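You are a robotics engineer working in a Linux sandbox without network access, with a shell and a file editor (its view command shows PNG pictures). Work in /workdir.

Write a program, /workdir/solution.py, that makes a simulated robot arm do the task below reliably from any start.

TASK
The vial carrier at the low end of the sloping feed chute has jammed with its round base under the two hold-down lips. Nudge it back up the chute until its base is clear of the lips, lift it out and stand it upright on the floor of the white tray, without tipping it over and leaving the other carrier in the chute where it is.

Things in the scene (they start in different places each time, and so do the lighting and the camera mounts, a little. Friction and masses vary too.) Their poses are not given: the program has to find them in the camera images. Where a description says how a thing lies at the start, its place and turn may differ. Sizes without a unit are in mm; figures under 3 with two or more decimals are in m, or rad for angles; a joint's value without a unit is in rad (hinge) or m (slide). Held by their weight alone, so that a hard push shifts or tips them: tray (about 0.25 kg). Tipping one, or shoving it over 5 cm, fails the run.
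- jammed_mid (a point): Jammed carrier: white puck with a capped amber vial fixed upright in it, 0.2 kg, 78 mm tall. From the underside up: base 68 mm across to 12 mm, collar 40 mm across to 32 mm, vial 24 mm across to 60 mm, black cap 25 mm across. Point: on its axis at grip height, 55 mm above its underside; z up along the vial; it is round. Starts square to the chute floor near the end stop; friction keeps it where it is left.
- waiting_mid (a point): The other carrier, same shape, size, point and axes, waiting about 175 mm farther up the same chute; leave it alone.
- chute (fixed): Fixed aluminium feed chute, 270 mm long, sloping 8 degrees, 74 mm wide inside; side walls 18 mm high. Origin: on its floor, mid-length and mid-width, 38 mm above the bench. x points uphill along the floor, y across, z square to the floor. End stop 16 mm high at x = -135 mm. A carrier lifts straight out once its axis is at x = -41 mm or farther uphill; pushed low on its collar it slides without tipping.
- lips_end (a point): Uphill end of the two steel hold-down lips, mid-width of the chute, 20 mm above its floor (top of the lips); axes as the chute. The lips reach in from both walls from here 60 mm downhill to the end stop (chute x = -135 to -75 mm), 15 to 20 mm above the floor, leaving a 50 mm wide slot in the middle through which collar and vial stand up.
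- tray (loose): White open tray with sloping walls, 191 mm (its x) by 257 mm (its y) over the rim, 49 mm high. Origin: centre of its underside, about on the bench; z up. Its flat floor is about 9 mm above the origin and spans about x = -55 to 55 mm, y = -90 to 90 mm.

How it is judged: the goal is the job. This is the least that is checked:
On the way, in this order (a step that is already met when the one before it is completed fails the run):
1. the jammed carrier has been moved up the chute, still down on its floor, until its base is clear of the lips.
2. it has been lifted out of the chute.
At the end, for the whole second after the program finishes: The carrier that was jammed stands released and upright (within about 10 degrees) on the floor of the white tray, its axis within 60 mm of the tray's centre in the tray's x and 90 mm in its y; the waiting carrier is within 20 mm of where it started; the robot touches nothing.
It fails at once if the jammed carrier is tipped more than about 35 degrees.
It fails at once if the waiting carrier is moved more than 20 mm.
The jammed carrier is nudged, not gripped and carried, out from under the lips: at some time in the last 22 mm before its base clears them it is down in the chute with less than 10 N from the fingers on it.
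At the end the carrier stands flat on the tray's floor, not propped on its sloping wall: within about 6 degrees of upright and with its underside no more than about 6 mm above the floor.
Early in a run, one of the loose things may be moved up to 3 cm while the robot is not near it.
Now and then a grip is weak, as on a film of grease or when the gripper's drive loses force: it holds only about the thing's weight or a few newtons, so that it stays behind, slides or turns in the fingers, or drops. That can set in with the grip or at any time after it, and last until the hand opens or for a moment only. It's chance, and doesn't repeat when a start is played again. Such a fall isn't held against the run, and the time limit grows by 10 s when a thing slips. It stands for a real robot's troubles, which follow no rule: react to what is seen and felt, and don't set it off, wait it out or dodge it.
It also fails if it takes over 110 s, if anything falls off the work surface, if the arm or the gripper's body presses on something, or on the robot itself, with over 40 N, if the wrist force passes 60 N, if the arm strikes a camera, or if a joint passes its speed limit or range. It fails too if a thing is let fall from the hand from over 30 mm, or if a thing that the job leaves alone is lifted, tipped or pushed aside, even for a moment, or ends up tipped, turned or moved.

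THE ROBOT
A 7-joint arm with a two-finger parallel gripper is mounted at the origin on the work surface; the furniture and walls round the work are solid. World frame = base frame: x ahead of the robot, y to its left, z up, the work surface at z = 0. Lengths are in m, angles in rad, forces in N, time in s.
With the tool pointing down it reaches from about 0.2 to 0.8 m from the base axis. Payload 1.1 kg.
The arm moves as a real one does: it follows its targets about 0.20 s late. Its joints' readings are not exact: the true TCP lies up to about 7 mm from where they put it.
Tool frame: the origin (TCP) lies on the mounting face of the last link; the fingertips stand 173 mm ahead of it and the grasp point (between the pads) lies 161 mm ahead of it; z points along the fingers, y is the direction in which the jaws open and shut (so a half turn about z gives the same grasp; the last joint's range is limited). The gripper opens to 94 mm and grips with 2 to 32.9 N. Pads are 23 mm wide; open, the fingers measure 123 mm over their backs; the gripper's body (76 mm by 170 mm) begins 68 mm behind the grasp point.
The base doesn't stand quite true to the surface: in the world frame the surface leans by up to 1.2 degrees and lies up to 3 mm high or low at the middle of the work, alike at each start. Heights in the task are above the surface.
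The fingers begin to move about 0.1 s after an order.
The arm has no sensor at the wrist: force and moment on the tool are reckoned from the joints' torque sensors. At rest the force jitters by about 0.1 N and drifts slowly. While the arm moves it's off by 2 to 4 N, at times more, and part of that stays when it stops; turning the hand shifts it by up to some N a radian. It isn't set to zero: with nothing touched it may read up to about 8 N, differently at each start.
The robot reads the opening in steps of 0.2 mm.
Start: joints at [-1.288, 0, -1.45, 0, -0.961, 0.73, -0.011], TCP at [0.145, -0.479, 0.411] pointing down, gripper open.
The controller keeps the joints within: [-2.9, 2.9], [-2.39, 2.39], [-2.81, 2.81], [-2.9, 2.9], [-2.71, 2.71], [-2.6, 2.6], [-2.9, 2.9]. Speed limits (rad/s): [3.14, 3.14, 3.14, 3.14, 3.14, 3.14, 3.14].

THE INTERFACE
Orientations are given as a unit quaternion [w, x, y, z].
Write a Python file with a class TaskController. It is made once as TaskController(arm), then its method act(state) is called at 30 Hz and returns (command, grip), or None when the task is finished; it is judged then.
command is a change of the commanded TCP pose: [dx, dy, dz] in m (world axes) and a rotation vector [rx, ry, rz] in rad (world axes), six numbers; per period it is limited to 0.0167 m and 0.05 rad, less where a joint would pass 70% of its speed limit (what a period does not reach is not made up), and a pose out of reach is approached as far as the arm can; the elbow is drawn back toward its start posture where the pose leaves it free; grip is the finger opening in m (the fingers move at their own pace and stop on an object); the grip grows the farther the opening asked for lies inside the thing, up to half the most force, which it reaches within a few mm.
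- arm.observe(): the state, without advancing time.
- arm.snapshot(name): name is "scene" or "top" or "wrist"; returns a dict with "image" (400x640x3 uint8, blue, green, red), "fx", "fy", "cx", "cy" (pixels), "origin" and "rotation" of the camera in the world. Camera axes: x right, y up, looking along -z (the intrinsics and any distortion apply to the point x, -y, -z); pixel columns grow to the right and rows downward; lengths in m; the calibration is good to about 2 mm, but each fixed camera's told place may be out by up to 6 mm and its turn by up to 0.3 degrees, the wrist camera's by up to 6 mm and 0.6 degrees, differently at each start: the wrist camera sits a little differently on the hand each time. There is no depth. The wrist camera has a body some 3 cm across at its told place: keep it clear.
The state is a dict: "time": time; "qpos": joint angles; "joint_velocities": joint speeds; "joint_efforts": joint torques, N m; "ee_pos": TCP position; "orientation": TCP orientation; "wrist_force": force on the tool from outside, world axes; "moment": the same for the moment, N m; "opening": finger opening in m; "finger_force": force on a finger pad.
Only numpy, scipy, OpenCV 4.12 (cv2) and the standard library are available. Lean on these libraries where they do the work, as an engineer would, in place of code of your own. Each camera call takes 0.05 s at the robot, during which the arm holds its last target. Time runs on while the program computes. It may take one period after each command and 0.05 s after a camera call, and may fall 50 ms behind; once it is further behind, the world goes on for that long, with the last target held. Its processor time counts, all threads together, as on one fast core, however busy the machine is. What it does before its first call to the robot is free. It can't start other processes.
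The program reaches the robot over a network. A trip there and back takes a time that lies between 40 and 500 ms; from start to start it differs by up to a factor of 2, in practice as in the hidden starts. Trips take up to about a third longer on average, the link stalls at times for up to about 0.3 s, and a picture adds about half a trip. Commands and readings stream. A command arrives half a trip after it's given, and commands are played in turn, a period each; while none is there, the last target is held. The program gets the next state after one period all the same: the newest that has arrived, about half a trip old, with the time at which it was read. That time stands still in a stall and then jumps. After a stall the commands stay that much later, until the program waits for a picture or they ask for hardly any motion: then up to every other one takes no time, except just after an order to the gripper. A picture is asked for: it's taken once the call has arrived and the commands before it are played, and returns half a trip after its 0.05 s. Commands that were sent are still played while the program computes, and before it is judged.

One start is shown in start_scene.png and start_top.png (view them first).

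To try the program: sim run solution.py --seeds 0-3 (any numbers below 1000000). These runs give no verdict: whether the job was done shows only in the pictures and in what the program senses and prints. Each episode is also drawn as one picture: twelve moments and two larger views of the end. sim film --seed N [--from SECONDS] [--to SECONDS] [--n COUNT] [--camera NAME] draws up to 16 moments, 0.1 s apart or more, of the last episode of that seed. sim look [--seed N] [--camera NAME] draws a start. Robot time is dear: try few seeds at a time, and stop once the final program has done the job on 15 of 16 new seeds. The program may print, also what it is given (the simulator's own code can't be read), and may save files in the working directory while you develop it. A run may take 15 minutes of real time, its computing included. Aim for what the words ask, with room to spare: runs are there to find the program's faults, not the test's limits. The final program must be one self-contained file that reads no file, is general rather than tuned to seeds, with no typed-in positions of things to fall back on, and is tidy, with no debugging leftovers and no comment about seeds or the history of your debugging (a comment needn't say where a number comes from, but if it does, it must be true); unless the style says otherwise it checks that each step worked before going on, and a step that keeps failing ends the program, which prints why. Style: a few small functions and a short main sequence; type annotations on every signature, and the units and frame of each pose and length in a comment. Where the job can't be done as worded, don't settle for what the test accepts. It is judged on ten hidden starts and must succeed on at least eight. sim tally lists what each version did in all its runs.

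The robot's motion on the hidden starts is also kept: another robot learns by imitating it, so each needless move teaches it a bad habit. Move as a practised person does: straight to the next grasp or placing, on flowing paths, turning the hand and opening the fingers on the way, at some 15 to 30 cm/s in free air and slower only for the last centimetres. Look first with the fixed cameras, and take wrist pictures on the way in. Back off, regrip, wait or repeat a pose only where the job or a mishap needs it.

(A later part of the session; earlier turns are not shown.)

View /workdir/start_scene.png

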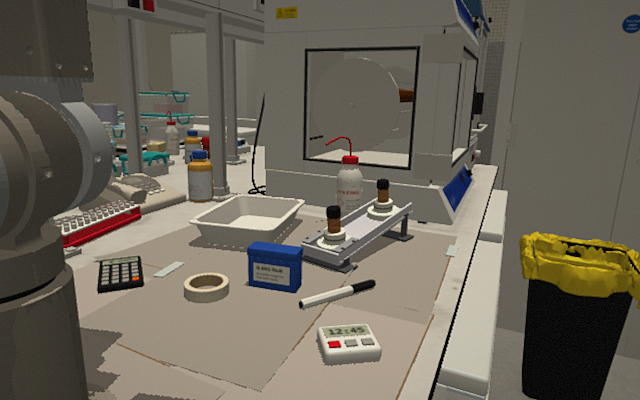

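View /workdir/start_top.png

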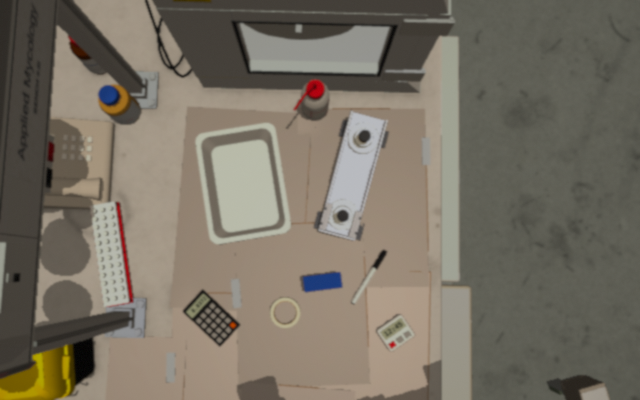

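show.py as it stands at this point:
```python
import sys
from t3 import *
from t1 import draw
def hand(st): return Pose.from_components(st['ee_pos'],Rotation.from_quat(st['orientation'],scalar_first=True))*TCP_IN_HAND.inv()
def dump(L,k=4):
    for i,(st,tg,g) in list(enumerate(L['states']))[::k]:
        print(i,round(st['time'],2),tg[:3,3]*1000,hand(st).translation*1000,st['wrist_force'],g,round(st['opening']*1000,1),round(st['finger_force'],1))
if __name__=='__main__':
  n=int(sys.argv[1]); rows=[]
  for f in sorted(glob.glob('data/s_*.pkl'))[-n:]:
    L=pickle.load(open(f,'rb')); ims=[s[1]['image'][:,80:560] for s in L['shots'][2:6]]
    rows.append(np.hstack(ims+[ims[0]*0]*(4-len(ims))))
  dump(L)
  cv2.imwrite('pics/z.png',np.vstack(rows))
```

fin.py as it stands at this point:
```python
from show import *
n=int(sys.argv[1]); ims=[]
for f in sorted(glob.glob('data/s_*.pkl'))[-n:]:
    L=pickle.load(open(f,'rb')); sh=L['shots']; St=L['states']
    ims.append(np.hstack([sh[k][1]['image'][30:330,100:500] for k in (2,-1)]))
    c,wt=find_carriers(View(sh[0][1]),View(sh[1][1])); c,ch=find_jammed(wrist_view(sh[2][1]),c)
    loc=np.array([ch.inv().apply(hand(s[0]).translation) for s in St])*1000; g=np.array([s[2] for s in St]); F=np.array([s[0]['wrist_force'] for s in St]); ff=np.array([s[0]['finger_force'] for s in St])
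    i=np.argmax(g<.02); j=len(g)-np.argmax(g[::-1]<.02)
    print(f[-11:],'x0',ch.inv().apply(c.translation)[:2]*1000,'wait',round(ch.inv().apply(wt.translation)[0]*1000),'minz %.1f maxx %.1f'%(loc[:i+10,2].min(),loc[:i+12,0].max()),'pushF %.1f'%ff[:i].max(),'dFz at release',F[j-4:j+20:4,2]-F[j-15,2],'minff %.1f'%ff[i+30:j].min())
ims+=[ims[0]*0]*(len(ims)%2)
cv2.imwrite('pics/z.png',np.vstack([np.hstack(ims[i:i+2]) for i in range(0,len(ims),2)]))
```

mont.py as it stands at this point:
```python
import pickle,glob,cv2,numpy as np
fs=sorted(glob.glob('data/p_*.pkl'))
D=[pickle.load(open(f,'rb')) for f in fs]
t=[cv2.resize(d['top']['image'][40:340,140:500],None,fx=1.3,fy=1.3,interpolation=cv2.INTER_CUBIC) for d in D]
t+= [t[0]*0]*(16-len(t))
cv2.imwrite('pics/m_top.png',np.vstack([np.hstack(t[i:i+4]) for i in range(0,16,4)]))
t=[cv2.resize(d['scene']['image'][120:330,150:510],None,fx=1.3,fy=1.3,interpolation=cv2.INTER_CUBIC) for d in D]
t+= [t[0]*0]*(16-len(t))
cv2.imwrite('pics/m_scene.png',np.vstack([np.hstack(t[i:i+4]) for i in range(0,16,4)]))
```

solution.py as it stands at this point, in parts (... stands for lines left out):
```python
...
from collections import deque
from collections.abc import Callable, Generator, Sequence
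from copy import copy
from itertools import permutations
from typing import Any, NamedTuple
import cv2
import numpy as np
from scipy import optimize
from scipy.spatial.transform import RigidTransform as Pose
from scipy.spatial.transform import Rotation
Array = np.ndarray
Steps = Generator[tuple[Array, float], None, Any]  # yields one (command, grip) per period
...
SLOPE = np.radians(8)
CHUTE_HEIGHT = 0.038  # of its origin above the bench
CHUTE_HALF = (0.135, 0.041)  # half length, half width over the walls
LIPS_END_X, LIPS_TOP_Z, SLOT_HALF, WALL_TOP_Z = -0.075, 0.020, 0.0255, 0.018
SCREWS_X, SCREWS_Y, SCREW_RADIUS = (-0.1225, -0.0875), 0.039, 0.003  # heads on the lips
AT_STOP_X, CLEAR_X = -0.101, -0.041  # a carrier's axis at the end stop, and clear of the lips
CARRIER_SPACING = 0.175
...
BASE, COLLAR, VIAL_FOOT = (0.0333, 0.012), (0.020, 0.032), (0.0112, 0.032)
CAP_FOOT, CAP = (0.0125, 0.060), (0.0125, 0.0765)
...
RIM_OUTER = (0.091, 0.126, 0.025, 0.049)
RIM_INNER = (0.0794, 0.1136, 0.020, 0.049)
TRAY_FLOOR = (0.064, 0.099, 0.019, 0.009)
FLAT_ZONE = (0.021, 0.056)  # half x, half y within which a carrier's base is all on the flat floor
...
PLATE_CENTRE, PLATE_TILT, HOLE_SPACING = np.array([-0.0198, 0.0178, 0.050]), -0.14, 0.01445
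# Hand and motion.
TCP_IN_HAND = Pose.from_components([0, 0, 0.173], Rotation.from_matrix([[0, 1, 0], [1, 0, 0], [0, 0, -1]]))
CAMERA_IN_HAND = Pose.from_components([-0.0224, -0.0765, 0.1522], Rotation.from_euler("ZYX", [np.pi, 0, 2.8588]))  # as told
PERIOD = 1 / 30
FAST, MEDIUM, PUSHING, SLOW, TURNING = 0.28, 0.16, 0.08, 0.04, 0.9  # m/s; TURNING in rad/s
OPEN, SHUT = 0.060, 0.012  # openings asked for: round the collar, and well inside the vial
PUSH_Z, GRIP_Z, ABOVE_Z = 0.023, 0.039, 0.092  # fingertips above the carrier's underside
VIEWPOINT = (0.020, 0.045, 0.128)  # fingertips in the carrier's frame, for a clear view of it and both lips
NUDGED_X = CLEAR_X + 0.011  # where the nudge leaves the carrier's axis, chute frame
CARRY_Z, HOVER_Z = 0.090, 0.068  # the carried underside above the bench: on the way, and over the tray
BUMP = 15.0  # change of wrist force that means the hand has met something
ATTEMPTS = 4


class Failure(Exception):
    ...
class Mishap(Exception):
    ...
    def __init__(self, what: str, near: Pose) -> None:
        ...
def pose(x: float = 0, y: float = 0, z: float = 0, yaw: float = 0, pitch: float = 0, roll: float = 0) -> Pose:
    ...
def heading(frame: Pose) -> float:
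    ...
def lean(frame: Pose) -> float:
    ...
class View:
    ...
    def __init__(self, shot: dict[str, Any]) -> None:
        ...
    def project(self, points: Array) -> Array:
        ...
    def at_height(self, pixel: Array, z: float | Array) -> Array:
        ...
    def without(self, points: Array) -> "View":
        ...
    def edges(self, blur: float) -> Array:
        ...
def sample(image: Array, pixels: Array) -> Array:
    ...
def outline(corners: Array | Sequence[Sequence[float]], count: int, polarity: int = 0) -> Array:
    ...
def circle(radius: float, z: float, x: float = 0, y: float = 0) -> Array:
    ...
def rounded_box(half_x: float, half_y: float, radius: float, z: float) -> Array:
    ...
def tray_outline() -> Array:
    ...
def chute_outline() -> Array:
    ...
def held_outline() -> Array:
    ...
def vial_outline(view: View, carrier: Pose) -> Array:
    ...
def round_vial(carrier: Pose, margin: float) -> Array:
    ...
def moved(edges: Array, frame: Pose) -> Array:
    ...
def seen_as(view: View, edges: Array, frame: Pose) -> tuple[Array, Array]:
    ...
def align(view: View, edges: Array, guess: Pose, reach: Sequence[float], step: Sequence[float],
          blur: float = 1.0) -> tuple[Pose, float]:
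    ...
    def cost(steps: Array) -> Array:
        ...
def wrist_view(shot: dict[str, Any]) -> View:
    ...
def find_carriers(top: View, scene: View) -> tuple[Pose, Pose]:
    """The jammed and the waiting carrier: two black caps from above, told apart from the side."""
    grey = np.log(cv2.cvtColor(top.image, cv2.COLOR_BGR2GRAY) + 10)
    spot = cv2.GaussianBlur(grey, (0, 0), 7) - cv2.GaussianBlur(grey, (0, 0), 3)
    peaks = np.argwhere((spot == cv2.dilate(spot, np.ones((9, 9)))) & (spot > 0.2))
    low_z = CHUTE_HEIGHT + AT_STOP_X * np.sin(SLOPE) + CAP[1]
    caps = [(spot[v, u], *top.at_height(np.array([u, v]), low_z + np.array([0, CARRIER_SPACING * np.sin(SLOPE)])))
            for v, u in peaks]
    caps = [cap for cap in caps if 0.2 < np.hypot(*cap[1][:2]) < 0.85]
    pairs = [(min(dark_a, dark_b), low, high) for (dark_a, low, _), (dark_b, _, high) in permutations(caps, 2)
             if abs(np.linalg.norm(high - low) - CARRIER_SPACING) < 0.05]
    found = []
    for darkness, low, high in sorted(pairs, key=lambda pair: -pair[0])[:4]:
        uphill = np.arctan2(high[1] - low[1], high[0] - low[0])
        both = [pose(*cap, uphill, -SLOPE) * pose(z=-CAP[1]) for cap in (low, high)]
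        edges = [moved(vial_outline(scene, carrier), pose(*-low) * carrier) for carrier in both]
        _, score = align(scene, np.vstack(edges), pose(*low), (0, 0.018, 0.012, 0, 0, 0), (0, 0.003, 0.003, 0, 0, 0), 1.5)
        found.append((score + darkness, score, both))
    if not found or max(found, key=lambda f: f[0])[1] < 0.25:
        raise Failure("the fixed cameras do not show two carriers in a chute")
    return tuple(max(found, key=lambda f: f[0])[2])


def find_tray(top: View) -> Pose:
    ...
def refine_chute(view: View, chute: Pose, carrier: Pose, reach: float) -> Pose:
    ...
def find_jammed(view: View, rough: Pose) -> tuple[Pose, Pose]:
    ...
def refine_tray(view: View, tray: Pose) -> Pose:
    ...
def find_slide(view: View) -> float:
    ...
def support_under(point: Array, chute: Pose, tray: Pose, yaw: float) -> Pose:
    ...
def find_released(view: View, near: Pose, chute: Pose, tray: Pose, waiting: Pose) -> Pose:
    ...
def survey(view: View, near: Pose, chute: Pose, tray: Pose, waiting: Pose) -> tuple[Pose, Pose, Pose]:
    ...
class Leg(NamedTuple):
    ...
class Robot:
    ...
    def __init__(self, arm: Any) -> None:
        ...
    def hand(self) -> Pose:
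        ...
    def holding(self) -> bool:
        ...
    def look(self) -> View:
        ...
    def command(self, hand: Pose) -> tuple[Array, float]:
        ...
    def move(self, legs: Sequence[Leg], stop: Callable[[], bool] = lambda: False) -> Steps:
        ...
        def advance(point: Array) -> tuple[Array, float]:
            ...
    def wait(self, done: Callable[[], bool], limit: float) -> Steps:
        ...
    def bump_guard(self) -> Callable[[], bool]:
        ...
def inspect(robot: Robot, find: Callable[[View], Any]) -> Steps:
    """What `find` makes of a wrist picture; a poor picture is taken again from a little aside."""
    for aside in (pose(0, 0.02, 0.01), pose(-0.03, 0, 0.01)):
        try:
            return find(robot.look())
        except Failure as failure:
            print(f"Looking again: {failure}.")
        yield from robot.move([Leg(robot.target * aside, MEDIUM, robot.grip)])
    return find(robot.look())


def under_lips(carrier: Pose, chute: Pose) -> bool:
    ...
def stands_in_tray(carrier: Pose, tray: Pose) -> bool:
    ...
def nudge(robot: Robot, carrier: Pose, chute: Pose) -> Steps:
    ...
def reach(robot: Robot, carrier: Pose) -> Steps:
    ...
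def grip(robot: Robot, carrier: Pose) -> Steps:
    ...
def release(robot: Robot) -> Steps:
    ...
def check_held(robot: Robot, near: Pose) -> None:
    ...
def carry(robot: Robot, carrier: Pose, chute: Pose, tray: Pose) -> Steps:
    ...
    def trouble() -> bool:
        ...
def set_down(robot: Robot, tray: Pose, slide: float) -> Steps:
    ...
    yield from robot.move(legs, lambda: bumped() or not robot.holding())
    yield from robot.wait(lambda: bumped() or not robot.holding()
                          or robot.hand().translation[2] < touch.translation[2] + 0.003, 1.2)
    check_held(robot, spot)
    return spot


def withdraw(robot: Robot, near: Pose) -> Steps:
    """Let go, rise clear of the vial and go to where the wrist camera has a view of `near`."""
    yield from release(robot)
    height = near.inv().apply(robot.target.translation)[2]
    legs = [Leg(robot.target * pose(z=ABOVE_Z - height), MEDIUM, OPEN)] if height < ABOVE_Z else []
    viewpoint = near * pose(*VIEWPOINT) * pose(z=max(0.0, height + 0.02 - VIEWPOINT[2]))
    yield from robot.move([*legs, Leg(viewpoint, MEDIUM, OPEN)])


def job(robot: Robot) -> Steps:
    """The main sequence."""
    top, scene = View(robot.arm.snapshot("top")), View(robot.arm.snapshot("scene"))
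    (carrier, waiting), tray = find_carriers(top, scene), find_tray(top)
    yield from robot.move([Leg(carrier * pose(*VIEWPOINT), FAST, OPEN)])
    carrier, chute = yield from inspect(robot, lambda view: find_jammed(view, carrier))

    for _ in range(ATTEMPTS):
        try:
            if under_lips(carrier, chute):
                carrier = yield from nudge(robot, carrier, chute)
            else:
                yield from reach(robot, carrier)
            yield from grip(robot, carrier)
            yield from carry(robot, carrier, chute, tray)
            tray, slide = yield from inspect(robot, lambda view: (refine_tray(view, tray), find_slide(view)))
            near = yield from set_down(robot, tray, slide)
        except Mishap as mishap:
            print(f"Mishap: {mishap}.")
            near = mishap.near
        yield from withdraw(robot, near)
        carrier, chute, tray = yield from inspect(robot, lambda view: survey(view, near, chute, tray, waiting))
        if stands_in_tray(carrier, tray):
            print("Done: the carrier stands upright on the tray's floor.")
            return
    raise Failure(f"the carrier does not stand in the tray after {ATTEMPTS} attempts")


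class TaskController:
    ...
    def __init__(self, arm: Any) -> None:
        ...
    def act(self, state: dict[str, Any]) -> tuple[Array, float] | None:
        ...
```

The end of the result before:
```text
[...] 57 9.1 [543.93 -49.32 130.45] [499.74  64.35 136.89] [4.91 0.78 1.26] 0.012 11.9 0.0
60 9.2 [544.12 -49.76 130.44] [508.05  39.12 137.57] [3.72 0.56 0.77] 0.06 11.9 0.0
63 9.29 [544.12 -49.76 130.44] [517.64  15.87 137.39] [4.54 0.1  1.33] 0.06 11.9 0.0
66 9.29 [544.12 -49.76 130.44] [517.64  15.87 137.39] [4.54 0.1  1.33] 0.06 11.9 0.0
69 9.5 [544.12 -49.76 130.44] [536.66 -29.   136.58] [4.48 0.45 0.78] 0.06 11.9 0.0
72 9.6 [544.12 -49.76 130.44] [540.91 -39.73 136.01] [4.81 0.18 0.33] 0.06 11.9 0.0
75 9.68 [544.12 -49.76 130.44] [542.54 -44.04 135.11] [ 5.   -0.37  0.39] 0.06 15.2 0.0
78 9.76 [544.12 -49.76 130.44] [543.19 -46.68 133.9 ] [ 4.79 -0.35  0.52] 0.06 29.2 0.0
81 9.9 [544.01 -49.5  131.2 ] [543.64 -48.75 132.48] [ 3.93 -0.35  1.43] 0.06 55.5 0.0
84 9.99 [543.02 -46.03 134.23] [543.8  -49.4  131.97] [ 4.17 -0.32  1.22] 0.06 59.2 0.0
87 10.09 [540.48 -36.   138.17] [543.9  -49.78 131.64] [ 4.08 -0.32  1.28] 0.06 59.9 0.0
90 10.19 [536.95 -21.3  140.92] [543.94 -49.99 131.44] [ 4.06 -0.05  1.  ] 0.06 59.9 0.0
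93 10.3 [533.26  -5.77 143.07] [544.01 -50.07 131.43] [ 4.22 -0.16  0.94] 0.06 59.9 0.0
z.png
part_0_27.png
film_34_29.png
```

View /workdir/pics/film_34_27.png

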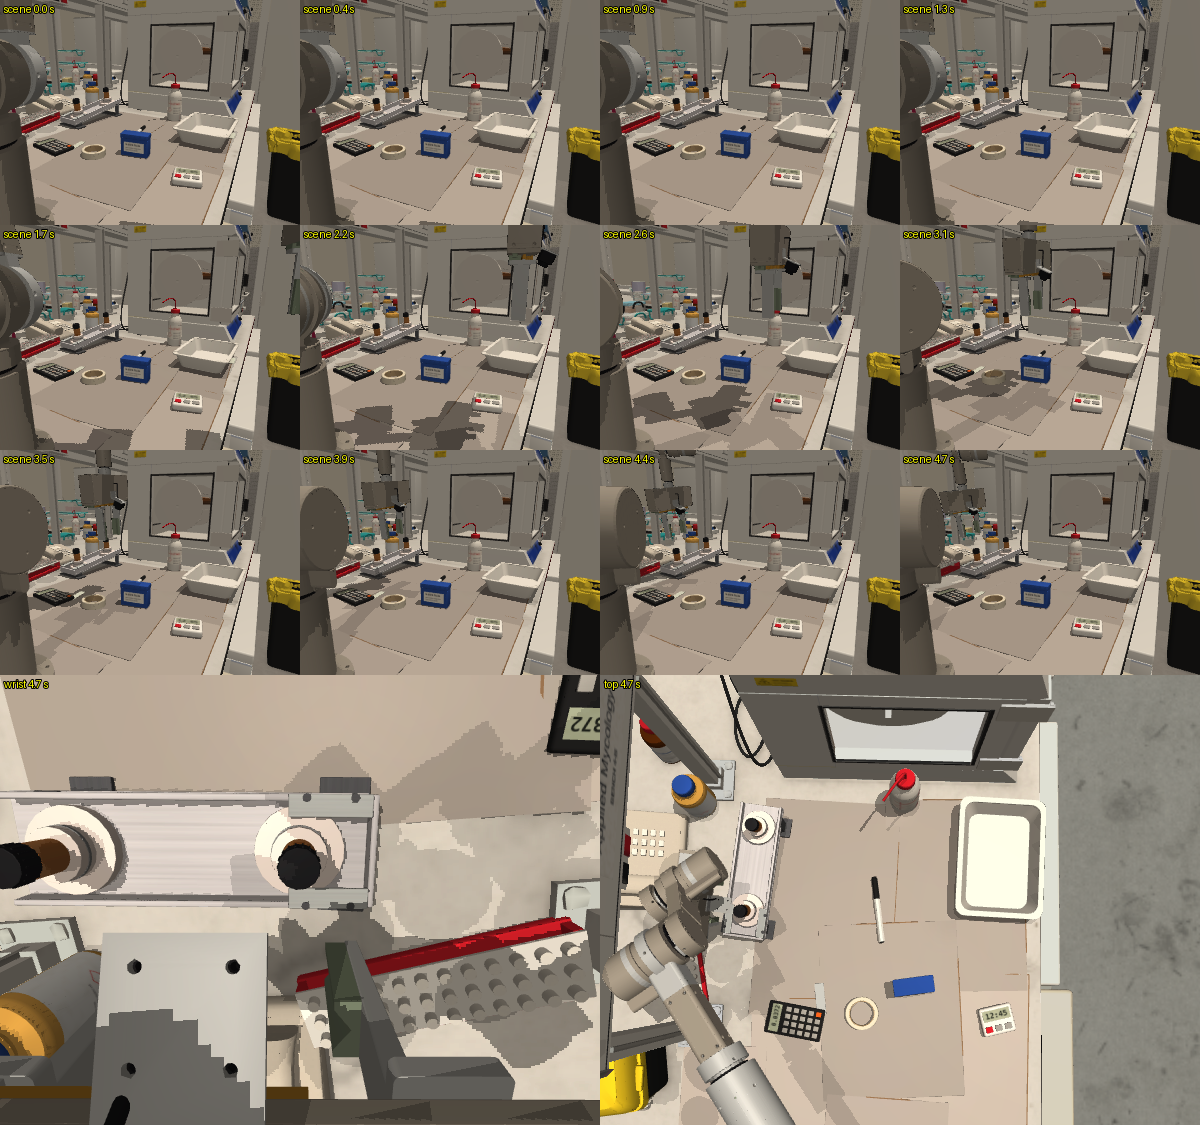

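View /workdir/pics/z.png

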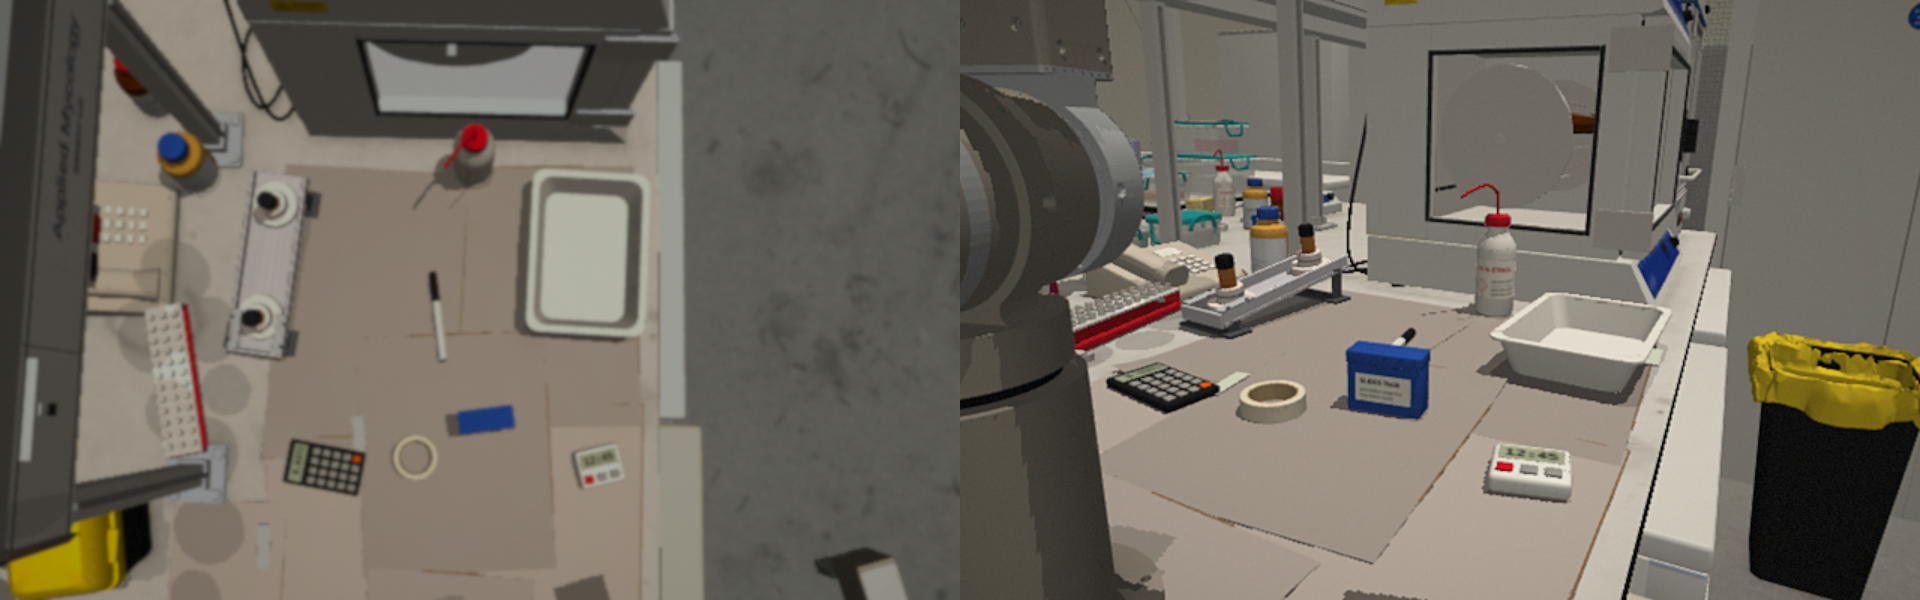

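```bash
cd /workdir; mkdir -p looks; for s in $(seq 100 179); do p=$(sim look --seed $s --camera top | awk '{print $2}'); mv $p looks/$s.png; done
python3 - <<'E'
from show import *
L=pickle.load(open('data/s_1799217937.295.pkl','rb')); ref=L['shots'][0][1]
def ed(im):
    g=cv2.GaussianBlur(np.log(im.mean(2).astype(np.float32)+10),(0,0),1.5); return cv2.magnitude(cv2.Sobel(g,-1,1,0),cv2.Sobel(g,-1,0,1))
T=ed(ref['image'])[10:115,120:215]
out=[]
for s in range(100,180):
    im=cv2.imread(f'looks/{s}.png'); m=cv2.matchTemplate(ed(np.pad(im,((40,0),(0,0),(0,0)),'edge'))[:220,60:280],T,cv2.TM_CCOEFF_NORMED); _,q,_,p=cv2.minMaxLoc(m)
    d=dict(ref,image=im,cx=ref['cx']+p[0]-60,cy=ref['cy']+p[1]-50); v=View(d); S.clear()
    tr=find_tray(v)
    g=np.log(cv2.cvtColor(v.image,cv2.COLOR_BGR2GRAY)+10); spot=cv2.GaussianBlur(g,(0,0),7)-cv2.GaussianBlur(g,(0,0),3)
    c=[(spot[a,b],v.at_height(np.array([b,a]),.1)) for a,b in np.argwhere((spot==cv2.dilate(spot,np.ones((9,9))))&(spot>.2))]
    c=[k for k in c if .2<np.hypot(*k[1][:2])<.85]
    pr=sorted([(min(a[0],b[0]),a[1],b[1]) for a,b in permutations(c,2) if abs(np.linalg.norm(a[1]-b[1])-.175)<.05 and a[1][0]<b[1][0]],key=lambda t:-t[0])
    out.append([s,*pr[0][1][:2]*1000,np.degrees(np.arctan2(*(pr[0][2]-pr[0][1])[1::-1])),*P(tr)[[0,1,3]],S[-1],pr[0][0],pr[1][0] if len(pr)>1 else 0])
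out=np.array(out); print(out[np.argsort(out[:,2])]); print(out.min(0),out.max(0))
E
```

```text
[[ 133.    540.78 -255.47    4.4   580.89  120.11  101.62    0.74    0.6     0.36]
 [ 168.    488.18 -242.5    10.15  636.45  208.25   92.2     0.65    0.79    0.48]
 [ 163.    544.87 -242.41   13.22  581.38  220.     88.54    0.68    0.86    0.44]
 [ 127.    414.72 -234.02   16.23  638.    113.57   99.56    0.69    0.62    0.36]
 [ 105.    461.96 -231.75    1.56  632.77  158.09   96.72    0.77    0.64    0.49]
 [ 122.    496.47 -225.16   -9.93  588.62   59.61   88.34    0.68    0.48    0.44]
 [ 126.    427.29 -221.07   20.13  567.06  163.43  102.61    0.53    0.75    0.49]
 [ 137.    491.98 -218.68    5.78  510.37  106.18   92.38    0.63    0.66    0.46]
 [ 169.    483.21 -214.39    7.61  604.75  189.96   97.3     0.64    0.52    0.35]
 [ 120.    518.   -214.24    7.52  542.4    56.27   92.59    0.75    0.54    0.5 ]
 [ 121.    491.69 -205.69    2.97  585.44  133.97   92.22    0.64    0.57    0.33]
 [ 135.    461.29 -201.52   18.37  630.7   197.57   93.1     0.68    0.63    0.34]
 [ 143.    439.7  -199.48    6.6   583.88  158.34   88.41    0.73    0.61    0.35]
 [ 147.    467.58 -192.84  -11.6   582.9    99.95   91.31    0.72    0.63    0.55]
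 [ 138.    504.44 -192.62   16.71  614.75  147.69   88.04    0.75    0.52    0.4 ]
 [ 165.    530.61 -192.46   17.6   547.56   67.99  101.9     0.72    0.49    0.33]
 [ 108.    439.46 -188.71   -7.46  597.43  122.25   99.76    0.66    0.8     0.49]
 [ 153.    502.17 -188.3    13.05  588.13  163.47   94.83    0.75    0.46    0.41]
 [ 155.    437.26 -186.56    3.93  527.63  196.41   98.62    0.63    0.51    0.5 ]
 [ 176.    482.44 -179.77   15.38  529.09   96.16   89.62    0.82    0.6     0.52]
 [ 117.    445.67 -177.88   -6.88  557.7   105.52   91.1     0.73    0.78    0.48]
 [ 107.    467.24 -177.72   10.15  575.31  132.72  103.71    0.79    0.72    0.45]
 [ 102.    486.68 -175.41   -5.66  596.71  191.22   97.21    0.7     0.56    0.37]
 [ 116.    486.53 -168.92   17.2   500.22  207.27   93.23    0.6     0.43    0.35]
 [ 154.    492.95 -164.54  -12.48  529.57  170.15   99.72    0.67    0.81    0.4 ]
 [ 136.    512.47 -162.2    -5.55  599.95  201.25   87.83    0.79    0.48    0.42]
 [ 111.    482.   -160.3     8.16  564.22  200.69  103.59    0.56    0.77    0.44]
 [ 149.    457.93 -147.57    8.83  603.09   96.18  100.98    0.78    0.75    0.45]
 [ 119.    560.28 -146.53  -11.48  573.81  144.35   87.41    0.77    0.54    0.41]
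 [ 150.    507.58 -138.39   -5.46  575.09  174.07   87.72    0.71    0.62    0.5 ]
 [ 140.    501.01 -136.29  -10.61  623.64  187.41   89.01    0.57    0.8     0.45]
 [ 164.    500.86 -129.79  -13.78  537.26  152.43   85.12    0.67    0.66    0.43]
 [ 146.    511.75 -129.66   -4.24  629.92  203.89   99.61    0.71    0.53    0.37]
 [ 104.    504.92 -116.73  -13.21  506.57  119.82   93.05    0.66    0.69    0.47]
 [ 139.    478.77 -112.75  -17.13  553.68   95.6    87.88    0.77    0.62    0.33]
 [ 145.    522.07 -103.48  -11.88  534.74  176.66   97.32    0.79    0.67    0.46]
 [ 100.    463.39 -102.15  -18.    641.37  173.99  100.69    0.73    0.41    0.3 ]
 [ 131.    476.32  -99.8   -15.26  593.29  219.99   94.47    0.8     0.72    0.45]
 [ 167.    474.01  -93.35  -14.65  534.34  140.68   98.07    0.8     0.73    0.46]
 [ 113.    465.26  -89.16    3.09  526.5   164.51   87.08    0.8     0.51    0.35]
 [ 125.    475.21  -50.08  -12.76  581.65  146.92   99.75    0.78    0.45    0.39]
 [ 112.    494.63  -45.37  -16.6   634.61  193.58   90.81    0.67    0.72    0.5 ]
 [ 114.    483.43   66.98    9.79  635.51 -212.59   94.      0.71    0.61    0.48]
 [ 134.    498.53   71.76   13.1   654.08 -198.04   97.39    0.58    0.64    0.44]
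 [ 124.    513.77   72.21   12.55  581.96 -102.59   96.62    0.73    0.61    0.42]
 [ 110.    435.36   91.42    1.11  637.83 -184.52   96.38    0.61    0.78    0.51]
 [ 123.    463.33   94.48  -11.88  627.71 -215.12   89.52    0.53    0.75    0.45]
 [ 174.    430.68  108.51    0.48  592.66 -149.87  102.21    0.63    0.48    0.42]
 [ 141.    443.53  111.1   -11.45  603.01 -137.43   90.16    0.65    0.77    0.54]
 [ 151.    447.79  113.4     9.66  626.51 -204.23  101.35    0.53    0.53    0.32]
 [ 179.    421.86  118.99    0.57  579.78  -92.63   88.38    0.8     0.73    0.54]
 [ 144.    456.22  122.33  -13.63  650.24 -225.39  100.42    0.73    0.48    0.43]
 [ 142.    541.07  123.09   19.76  596.64 -217.85   89.49    0.7     0.55    0.4 ]
 [ 115.    434.59  125.89   14.52  585.04  -99.35   92.81    0.73    0.54    0.45]
 [ 159.    447.5   126.34   -4.51  659.96 -188.51  102.6     0.74    0.65    0.46]
 [ 129.    499.4   130.33   16.12  602.74 -208.52   90.41    0.67    0.79    0.51]
 [ 132.    514.6   133.03   15.44  591.7  -121.74   99.95    0.74    0.59    0.44]
 [ 162.    460.3   133.27   14.45  601.14 -200.64   88.63    0.63    0.7     0.46]
 [ 148.    415.    138.12    8.35  637.26 -184.64   89.11    0.76    0.76    0.45]
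 [ 178.    479.53  144.78   13.21  652.48 -224.48   99.14    0.69    0.68    0.44]
 [ 175.    406.24  146.4   -14.33  647.24 -202.88   90.82    0.63    0.75    0.51]
 [ 173.    477.31  146.86    1.38  607.75 -186.92   89.25    0.77    0.51    0.42]
 [ 130.    466.4   150.79   -0.53  636.54 -225.05   95.43    0.75    0.67    0.51]
 [ 103.    531.68  151.04   16.35  620.52 -207.72   96.94    0.77    0.55    0.48]
 [ 170.    503.17  156.49   19.74  562.52 -136.6    86.07    0.69    0.56    0.45]
 [ 160.    485.69  160.17    8.56  564.43 -106.26   86.5     0.72    0.49    0.43]
 [ 109.    450.99  163.17   -6.57  559.62 -173.5    93.52    0.64    0.57    0.48]
 [ 161.    498.63  164.99   -6.12  575.11  -94.04   91.33    0.72    0.73    0.46]
 [ 158.    483.28  170.9     4.4   558.74 -157.57  101.44    0.78    0.51    0.37]
 [ 128.    470.09  179.04   -0.45  644.46 -205.86  101.39    0.67    0.76    0.41]
 [ 172.    504.72  184.75   -5.61  602.55 -157.06   95.18    0.79    0.44    0.44]
 [ 101.    478.61  185.87    4.39  639.39 -191.12   90.85    0.79    0.7     0.48]
 [ 118.    474.23  187.86   -8.86  581.28 -122.63  100.66    0.82    0.64    0.48]
 [ 156.    386.03  190.73  -14.73  609.82 -219.99   98.17    0.59    0.79    0.46]
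 [ 157.    467.64  191.92   -9.98  586.31 -108.34   97.68    0.77    0.74    0.47]
 [ 152.    407.14  202.35    2.41  598.19 -207.77   90.86    0.69    0.74    0.45]
 [ 166.    488.    251.25   -7.8   629.71 -212.33   87.43    0.75    0.73    0.43]
 [ 106.    507.13  271.67   -0.53  641.86 -219.84   87.96    0.65    0.79    0.52]
 [ 171.    364.64  577.8   -11.31  617.26  173.76   94.58    0.72    0.44    0.44]
 [ 177.    371.01  578.28  -12.36  632.29 -201.35  101.01    0.69    0.41    0.41]]
[ 100.    364.64 -255.47  -18.    500.22 -225.39   85.12    0.53    0.41    0.3 ] [179.   560.28 578.28  20.13 659.96 220.   103.71   0.82   0.86   0.55]
```

```bash
cd /workdir; python3 -c "
import cv2,numpy as np
I=[cv2.resize(cv2.imread(f'looks/{s}.png')[30:330,50:500],None,fx=2,fy=2,interpolation=cv2.INTER_CUBIC) for s in (171,177,172,100)]
cv2.imwrite('pics/z.png',np.vstack([np.hstack(I[:2]),np.hstack(I[2:])]))"
```

View /workdir/pics/z.png

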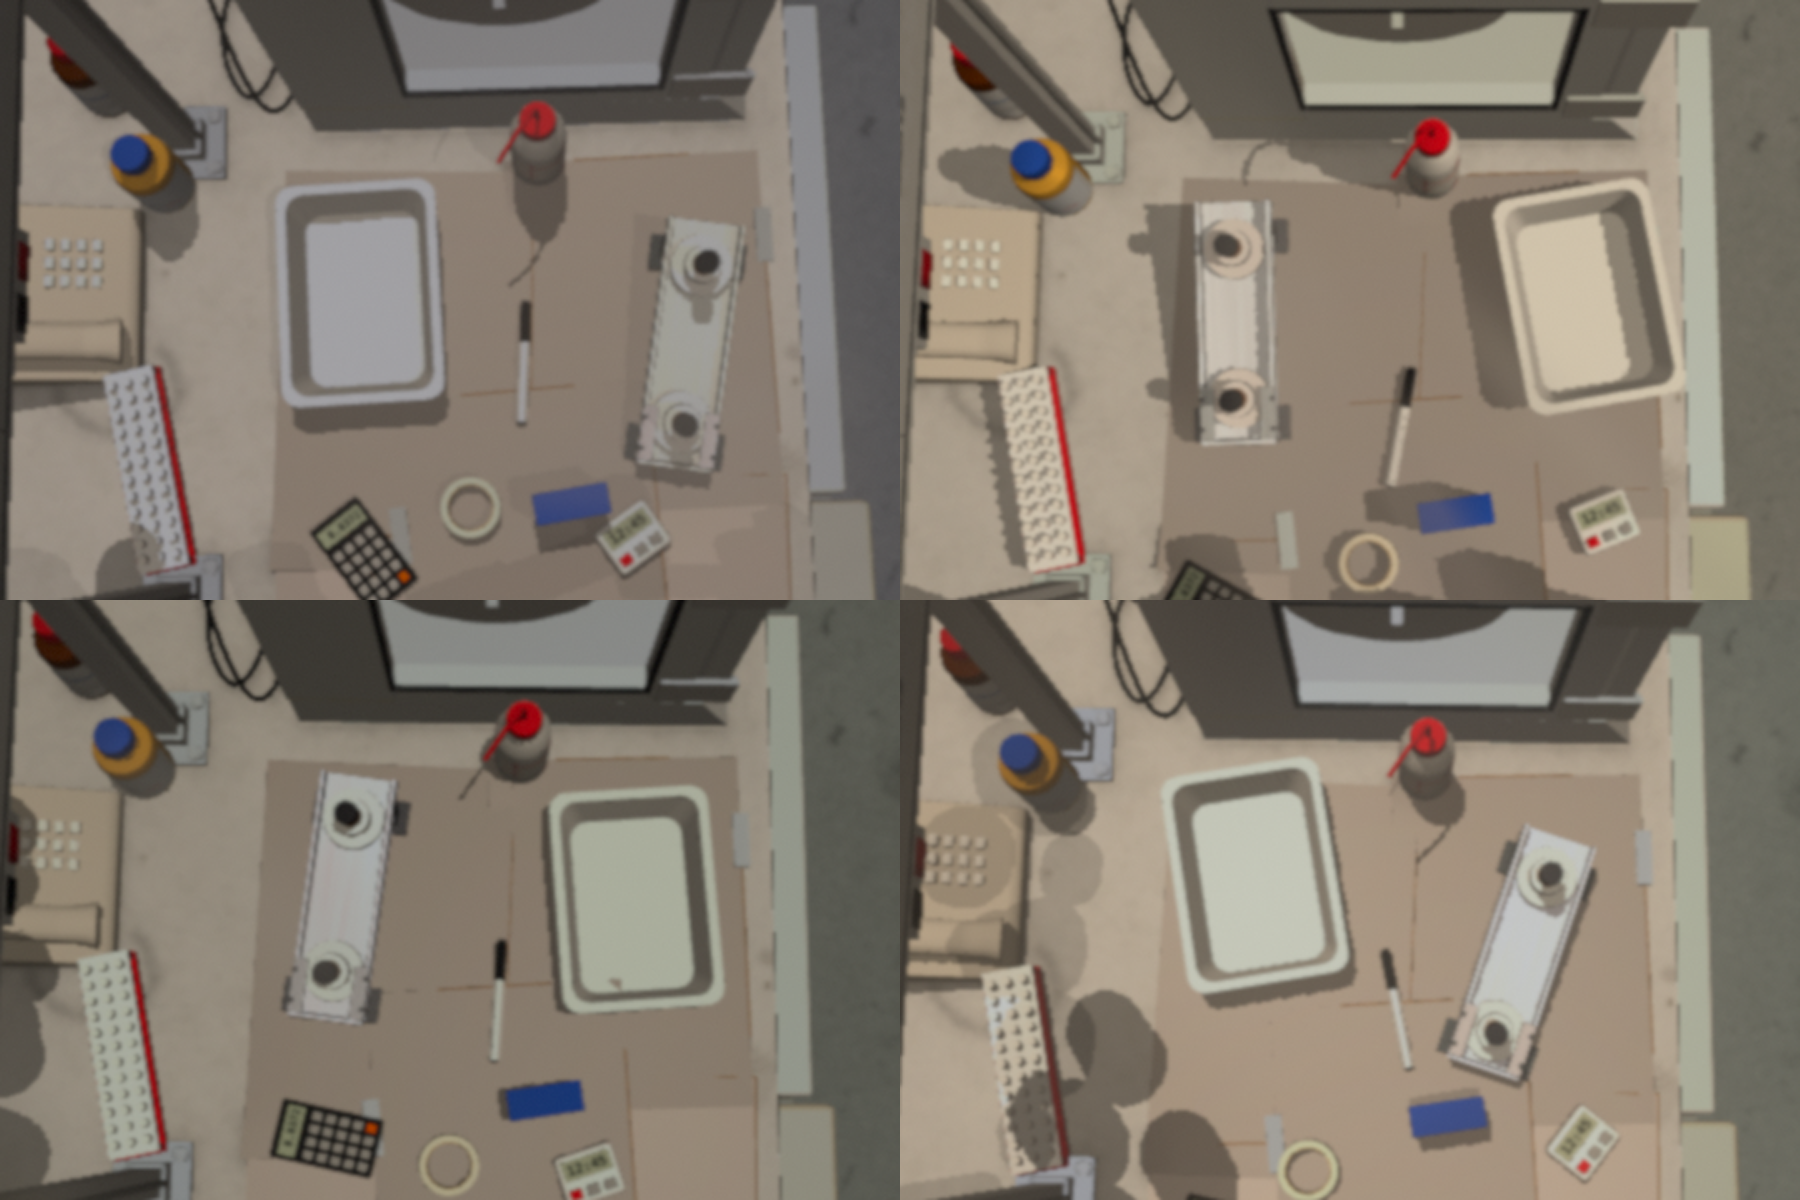

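```bash
cd /workdir; python3 - <<'E'
s=open('solution.py').read()
def rep(a,b):
    global s
    assert s.count(a)==1,a
    s=s.replace(a,b)
rep('''    spot = cv2.GaussianBlur(grey, (0, 0), 7) - cv2.GaussianBlur(grey, (0, 0), 3)
    peaks = np.argwhere((spot == cv2.dilate(spot, np.ones((9, 9)))) & (spot > 0.2))
''','''    inner, outer = (cv2.GaussianBlur(grey, (0, 0), blur) for blur in (3, 7))
    ring = cv2.circle(np.zeros((23, 23), np.uint8), (11, 11), 11, 1)
    spot = (outer + cv2.erode(cv2.GaussianBlur(grey, (0, 0), 1.5), ring)) / 2 - inner  # dark, and bright all round
    peaks = np.argwhere((spot == cv2.dilate(spot, np.ones((9, 9)))) & (spot > 0.12))
''')
rep("-pair[0])[:4]","-pair[0])[:6]")
rep('''VIEWPOINT = (0.020, 0.045, 0.128)  # fingertips in the carrier's frame, for a clear view of it and both lips
''','''# Hand poses (x, y, z, yaw, pitch, roll) in the carrier's frame for wrist pictures. The first shows both
# lips past the cap and the fingers; its roll keeps the forearm from the shelf on the robot's left.
VIEW_LIPS, VIEW_PLACED = (0.020, 0.054, 0.132, 0, 0, 0.14), (0.015, 0.010, 0.125, 0, 0, 0)
''')
a=s.index("def withdraw"); b=s.index("def job(")
s=s[:a]+'''def withdraw(robot: Robot, near: Pose, viewpoint: Sequence[float]) -> Steps:
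    """Let go, rise clear of the vial and go to a viewpoint in the frame of `near`."""
    if robot.holding():
        yield from release(robot)
    height = near.inv().apply(robot.target.translation)[2]
    legs = [Leg(robot.target * pose(z=ABOVE_Z - height), MEDIUM, OPEN)] if height < ABOVE_Z else []
    raised = near * pose(z=max(0.0, height + 0.02 - viewpoint[2]))
    yield from robot.move([*legs, Leg(raised * pose(*viewpoint), MEDIUM, OPEN)])


'''+s[b:]
rep("carrier * pose(*VIEWPOINT)","carrier * pose(*VIEW_LIPS)")
rep("near = yield from set_down(robot, tray, slide)","near, viewpoint = (yield from set_down(robot, tray, slide)), VIEW_PLACED")
rep("near = mishap.near","near, viewpoint = mishap.near, VIEW_LIPS")
rep("withdraw(robot, near)\n","withdraw(robot, near, viewpoint)\n")
rep("(pose(0, 0.02, 0.01), pose(-0.03, 0, 0.01))","(pose(0.03, 0, 0.005), pose(-0.06, 0, 0.005))")
open('solution.py','w').write(s)
E
python3 - <<'E'
from show import *
L=pickle.load(open('data/s_1799217937.295.pkl','rb')); ref=L['shots'][0][1]
out=[]
for s in range(100,180):
    v=View(dict(ref,image=cv2.imread(f'looks/{s}.png')))
    grey=np.log(cv2.cvtColor(v.image,cv2.COLOR_BGR2GRAY)+10)
    inner, outer = (cv2.GaussianBlur(grey, (0, 0), blur) for blur in (3, 7))
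    ring = cv2.circle(np.zeros((23, 23), np.uint8), (11, 11), 11, 1)
    spot = (outer + cv2.erode(cv2.GaussianBlur(grey, (0, 0), 1.5), ring)) / 2 - inner
    c=[(spot[a,b],v.at_height(np.array([b,a]),.1)) for a,b in np.argwhere((spot==cv2.dilate(spot,np.ones((9,9))))&(spot>.12))]
    c=[k for k in c if .2<np.hypot(*k[1][:2])<.85]
    pr=sorted([(min(a[0],b[0]),a[1],b[1]) for a,b in permutations(c,2) if abs(np.linalg.norm(a[1]-b[1])-.175)<.05 and a[1][0]<b[1][0]],key=lambda t:-t[0])
    out.append([s,*pr[0][1][:2]*1000,np.degrees(np.arctan2(*(pr[0][2]-pr[0][1])[1::-1])),pr[0][0],pr[1][0] if len(pr)>1 else 0])
out=np.array(out); print(out[np.argsort(out[:,4]-out[:,5])][:8]); print(out.min(0),out.max(0))
for f in sorted(glob.glob('data/p_*.pkl')):
    d=pickle.load(open(f,'rb')); S.clear(); print(P(find_carriers(View(d['top']),View(d['scene']))[0])[:4],np.array(S))
E
cat solution.py wrap_tail.py > dev.py; sim run dev.py --seeds 27,106,171,156; python3 fin.py 4
```

View /workdir/pics/z.png

```text
[[ 171.    351.87  578.96  -10.91    0.38    0.35]
 [ 177.    347.63  578.64  -12.21    0.41    0.39]
 [ 172.    504.38  199.93   -4.91    0.52    0.46]
 [ 153.    482.49 -181.94   13.79    0.41    0.29]
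 [ 146.    487.78 -127.78   -4.24    0.46    0.32]
 [ 100.    443.79  -93.8   -17.99    0.38    0.25]
 [ 103.    496.74  151.91   16.58    0.59    0.44]
 [ 174.    390.07  105.01    0.43    0.51    0.36]]
[ 100.    347.63 -257.65  -17.99    0.38    0.24] [179.   530.81 578.96  20.63   0.96   0.53]
[511.93  61.6   24.69  17.32] [0.32 0.78 0.23 0.11 0.33 0.42]
[ 482.2  -137.44   24.69  -20.45] [0.27 0.75 0.36 0.23 0.32 0.1 ]
[469.61  64.43  24.69   3.24] [0.32 0.79 0.16 0.08 0.21 0.4 ]
[ 554.5  -168.1    24.69  -16.56] [0.33 0.83 0.34 0.22 0.1  0.19]
[492.9  -50.36  24.69 -17.14] [0.27 0.78 0.14 0.17 0.14 0.33]
[498.42 111.84  24.69  -9.01] [0.31 0.78 0.18 0.4  0.47 0.42]
[475.8  196.87  24.69  -8.09] [0.38 0.81 0.07 0.17 0.42 0.43]
[517.61 156.04  24.69 -11.07] [0.35 0.74 0.18 0.11 0.21 0.43]
[479.62 157.49  24.69  10.76] [0.33 0.74 0.34 0.26 0.42 0.2 ]
[ 520.55 -153.67   24.69   11.82] [0.35 0.78 0.41 0.5  0.16 0.15]
[ 543.94 -151.29   24.69  -14.63] [0.32 0.82 0.15 0.13 0.36 0.35]
[ 516.57 -116.27   24.69  -18.38] [0.32 0.78 0.19 0.4  0.27 0.06]
[506.73 140.58  24.69 -13.61] [0.29 0.74 0.44 0.36 0.15 0.16]
[448.27 150.25  24.69  -9.31] [0.23 0.74 0.17 0.11 0.4  0.48]
seed 27: ran (15.42 s, 0.58 s of it while the program computed)
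  peaks (forces smoothed over 0.04 s; joint_speed as a share of its limit): {'wrist_N': 2.44, 'joint_speed': 0.3}
  printed:
    Done: the carrier stands upright on the tray's floor.
    /workdir/data/s_1799218504.299.pkl [0.34, 0.82, 0.42, 0.3, 0.23, 0.13, 0.79, 0.7, 0.71, 0.88, 0.45, 0.51, 0.85, 0.78, 0.8, 0.38, 0.58, 0.52, 0.35, 0.79, 0.8, 0.52, 0.51, 0.46, 0.85, 0.82, 0.84, 0.84, 0.84]
seed 106: ran (17.31 s, 0.63 s of it while the program computed)
  peaks (forces smoothed over 0.04 s; joint_speed as a share of its limit): {'wrist_N': 3.1, 'joint_speed': 0.28}
  printed:
    Done: the carrier stands upright on the tray's floor.
    /workdir/data/s_1799218509.105.pkl [0.28, 0.8, 0.15, 0.18, 0.39, 0.45, 0.66, 0.76, 0.75, 0.88, 0.5, 0.52, 0.83, 0.74, 0.73, 0.33, 0.48, 0.4, 0.36, 0.74, 0.73, 0.51, 0.5, 0.44, 0.79, 0.79, 0.79, 0.79, 0.79]
seed 171: ran (14.15 s, 0.62 s of it while the program computed)
  peaks (forces smoothed over 0.04 s; joint_speed as a share of its limit): {'wrist_N': 4.67, 'joint_speed': 0.25}
  printed:
    Done: the carrier stands upright on the tray's floor.
    /workdir/data/s_1799218503.028.pkl [0.15, 0.16, 0.28, 0.81, 0.26, 0.36, 0.8, 0.73, 0.77, 0.87, 0.51, 0.54, 0.85, 0.78, 0.79, 0.56, 0.55, 0.5, 0.43, 0.78, 0.8, 0.59, 0.58, 0.53, 0.91, 0.88, 0.9, 0.89, 0.89]
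seed 156: ran (15.27 s, 0.6 s of it while the program computed)
  peaks (forces smoothed over 0.04 s; joint_speed as a share of its limit): {'wrist_N': 12.4, 'joint_speed': 0.36}
  printed:
    Done: the carrier stands upright on the tray's floor.
    /workdir/data/s_1799218503.333.pkl [0.36, 0.85, 0.27, 0.19, 0.23, 0.15, 0.59, 0.68, 0.72, 0.89, 0.49, 0.57, 0.81, 0.69, 0.73, 0.3, 0.49, 0.45, 0.56, 0.68, 0.73, 0.5, 0.51, 0.47, 0.89, 0.87, 0.88, 0.88, 0.87]
seed 27 drawn, picture: /workdir/pics/film_38_27.png
seed 106 drawn, picture: /workdir/pics/film_38_106.png
seed 156 drawn, picture: /workdir/pics/film_38_156.png
seed 171 drawn, picture: /workdir/pics/film_38_171.png
4 run
503.028.pkl x0 [-88.38  -0.88] wait 90 minz 21.6 maxx -22.1 pushF 0.3 dFz at release [-1.94 -2.2   1.95  3.27  0.25 -0.82] minff 13.3
503.333.pkl x0 [-96.62   0.67] wait 85 minz 21.2 maxx -22.2 pushF 1.1 dFz at release [10.9  14.15 14.48 14.23  2.62  1.98] minff 16.4
504.299.pkl x0 [-82.75  -0.46] wait 89 minz 21.4 maxx -21.8 pushF 0.3 dFz at release [0.84 0.76 1.   0.83 2.4  1.98] minff 16.4
509.105.pkl x0 [-97.24  -0.44] wait 88 minz 21.4 maxx -22.5 pushF 0.4 dFz at release [-0.34 -0.12  0.25  0.25  0.2   2.67] minff 16.4
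```

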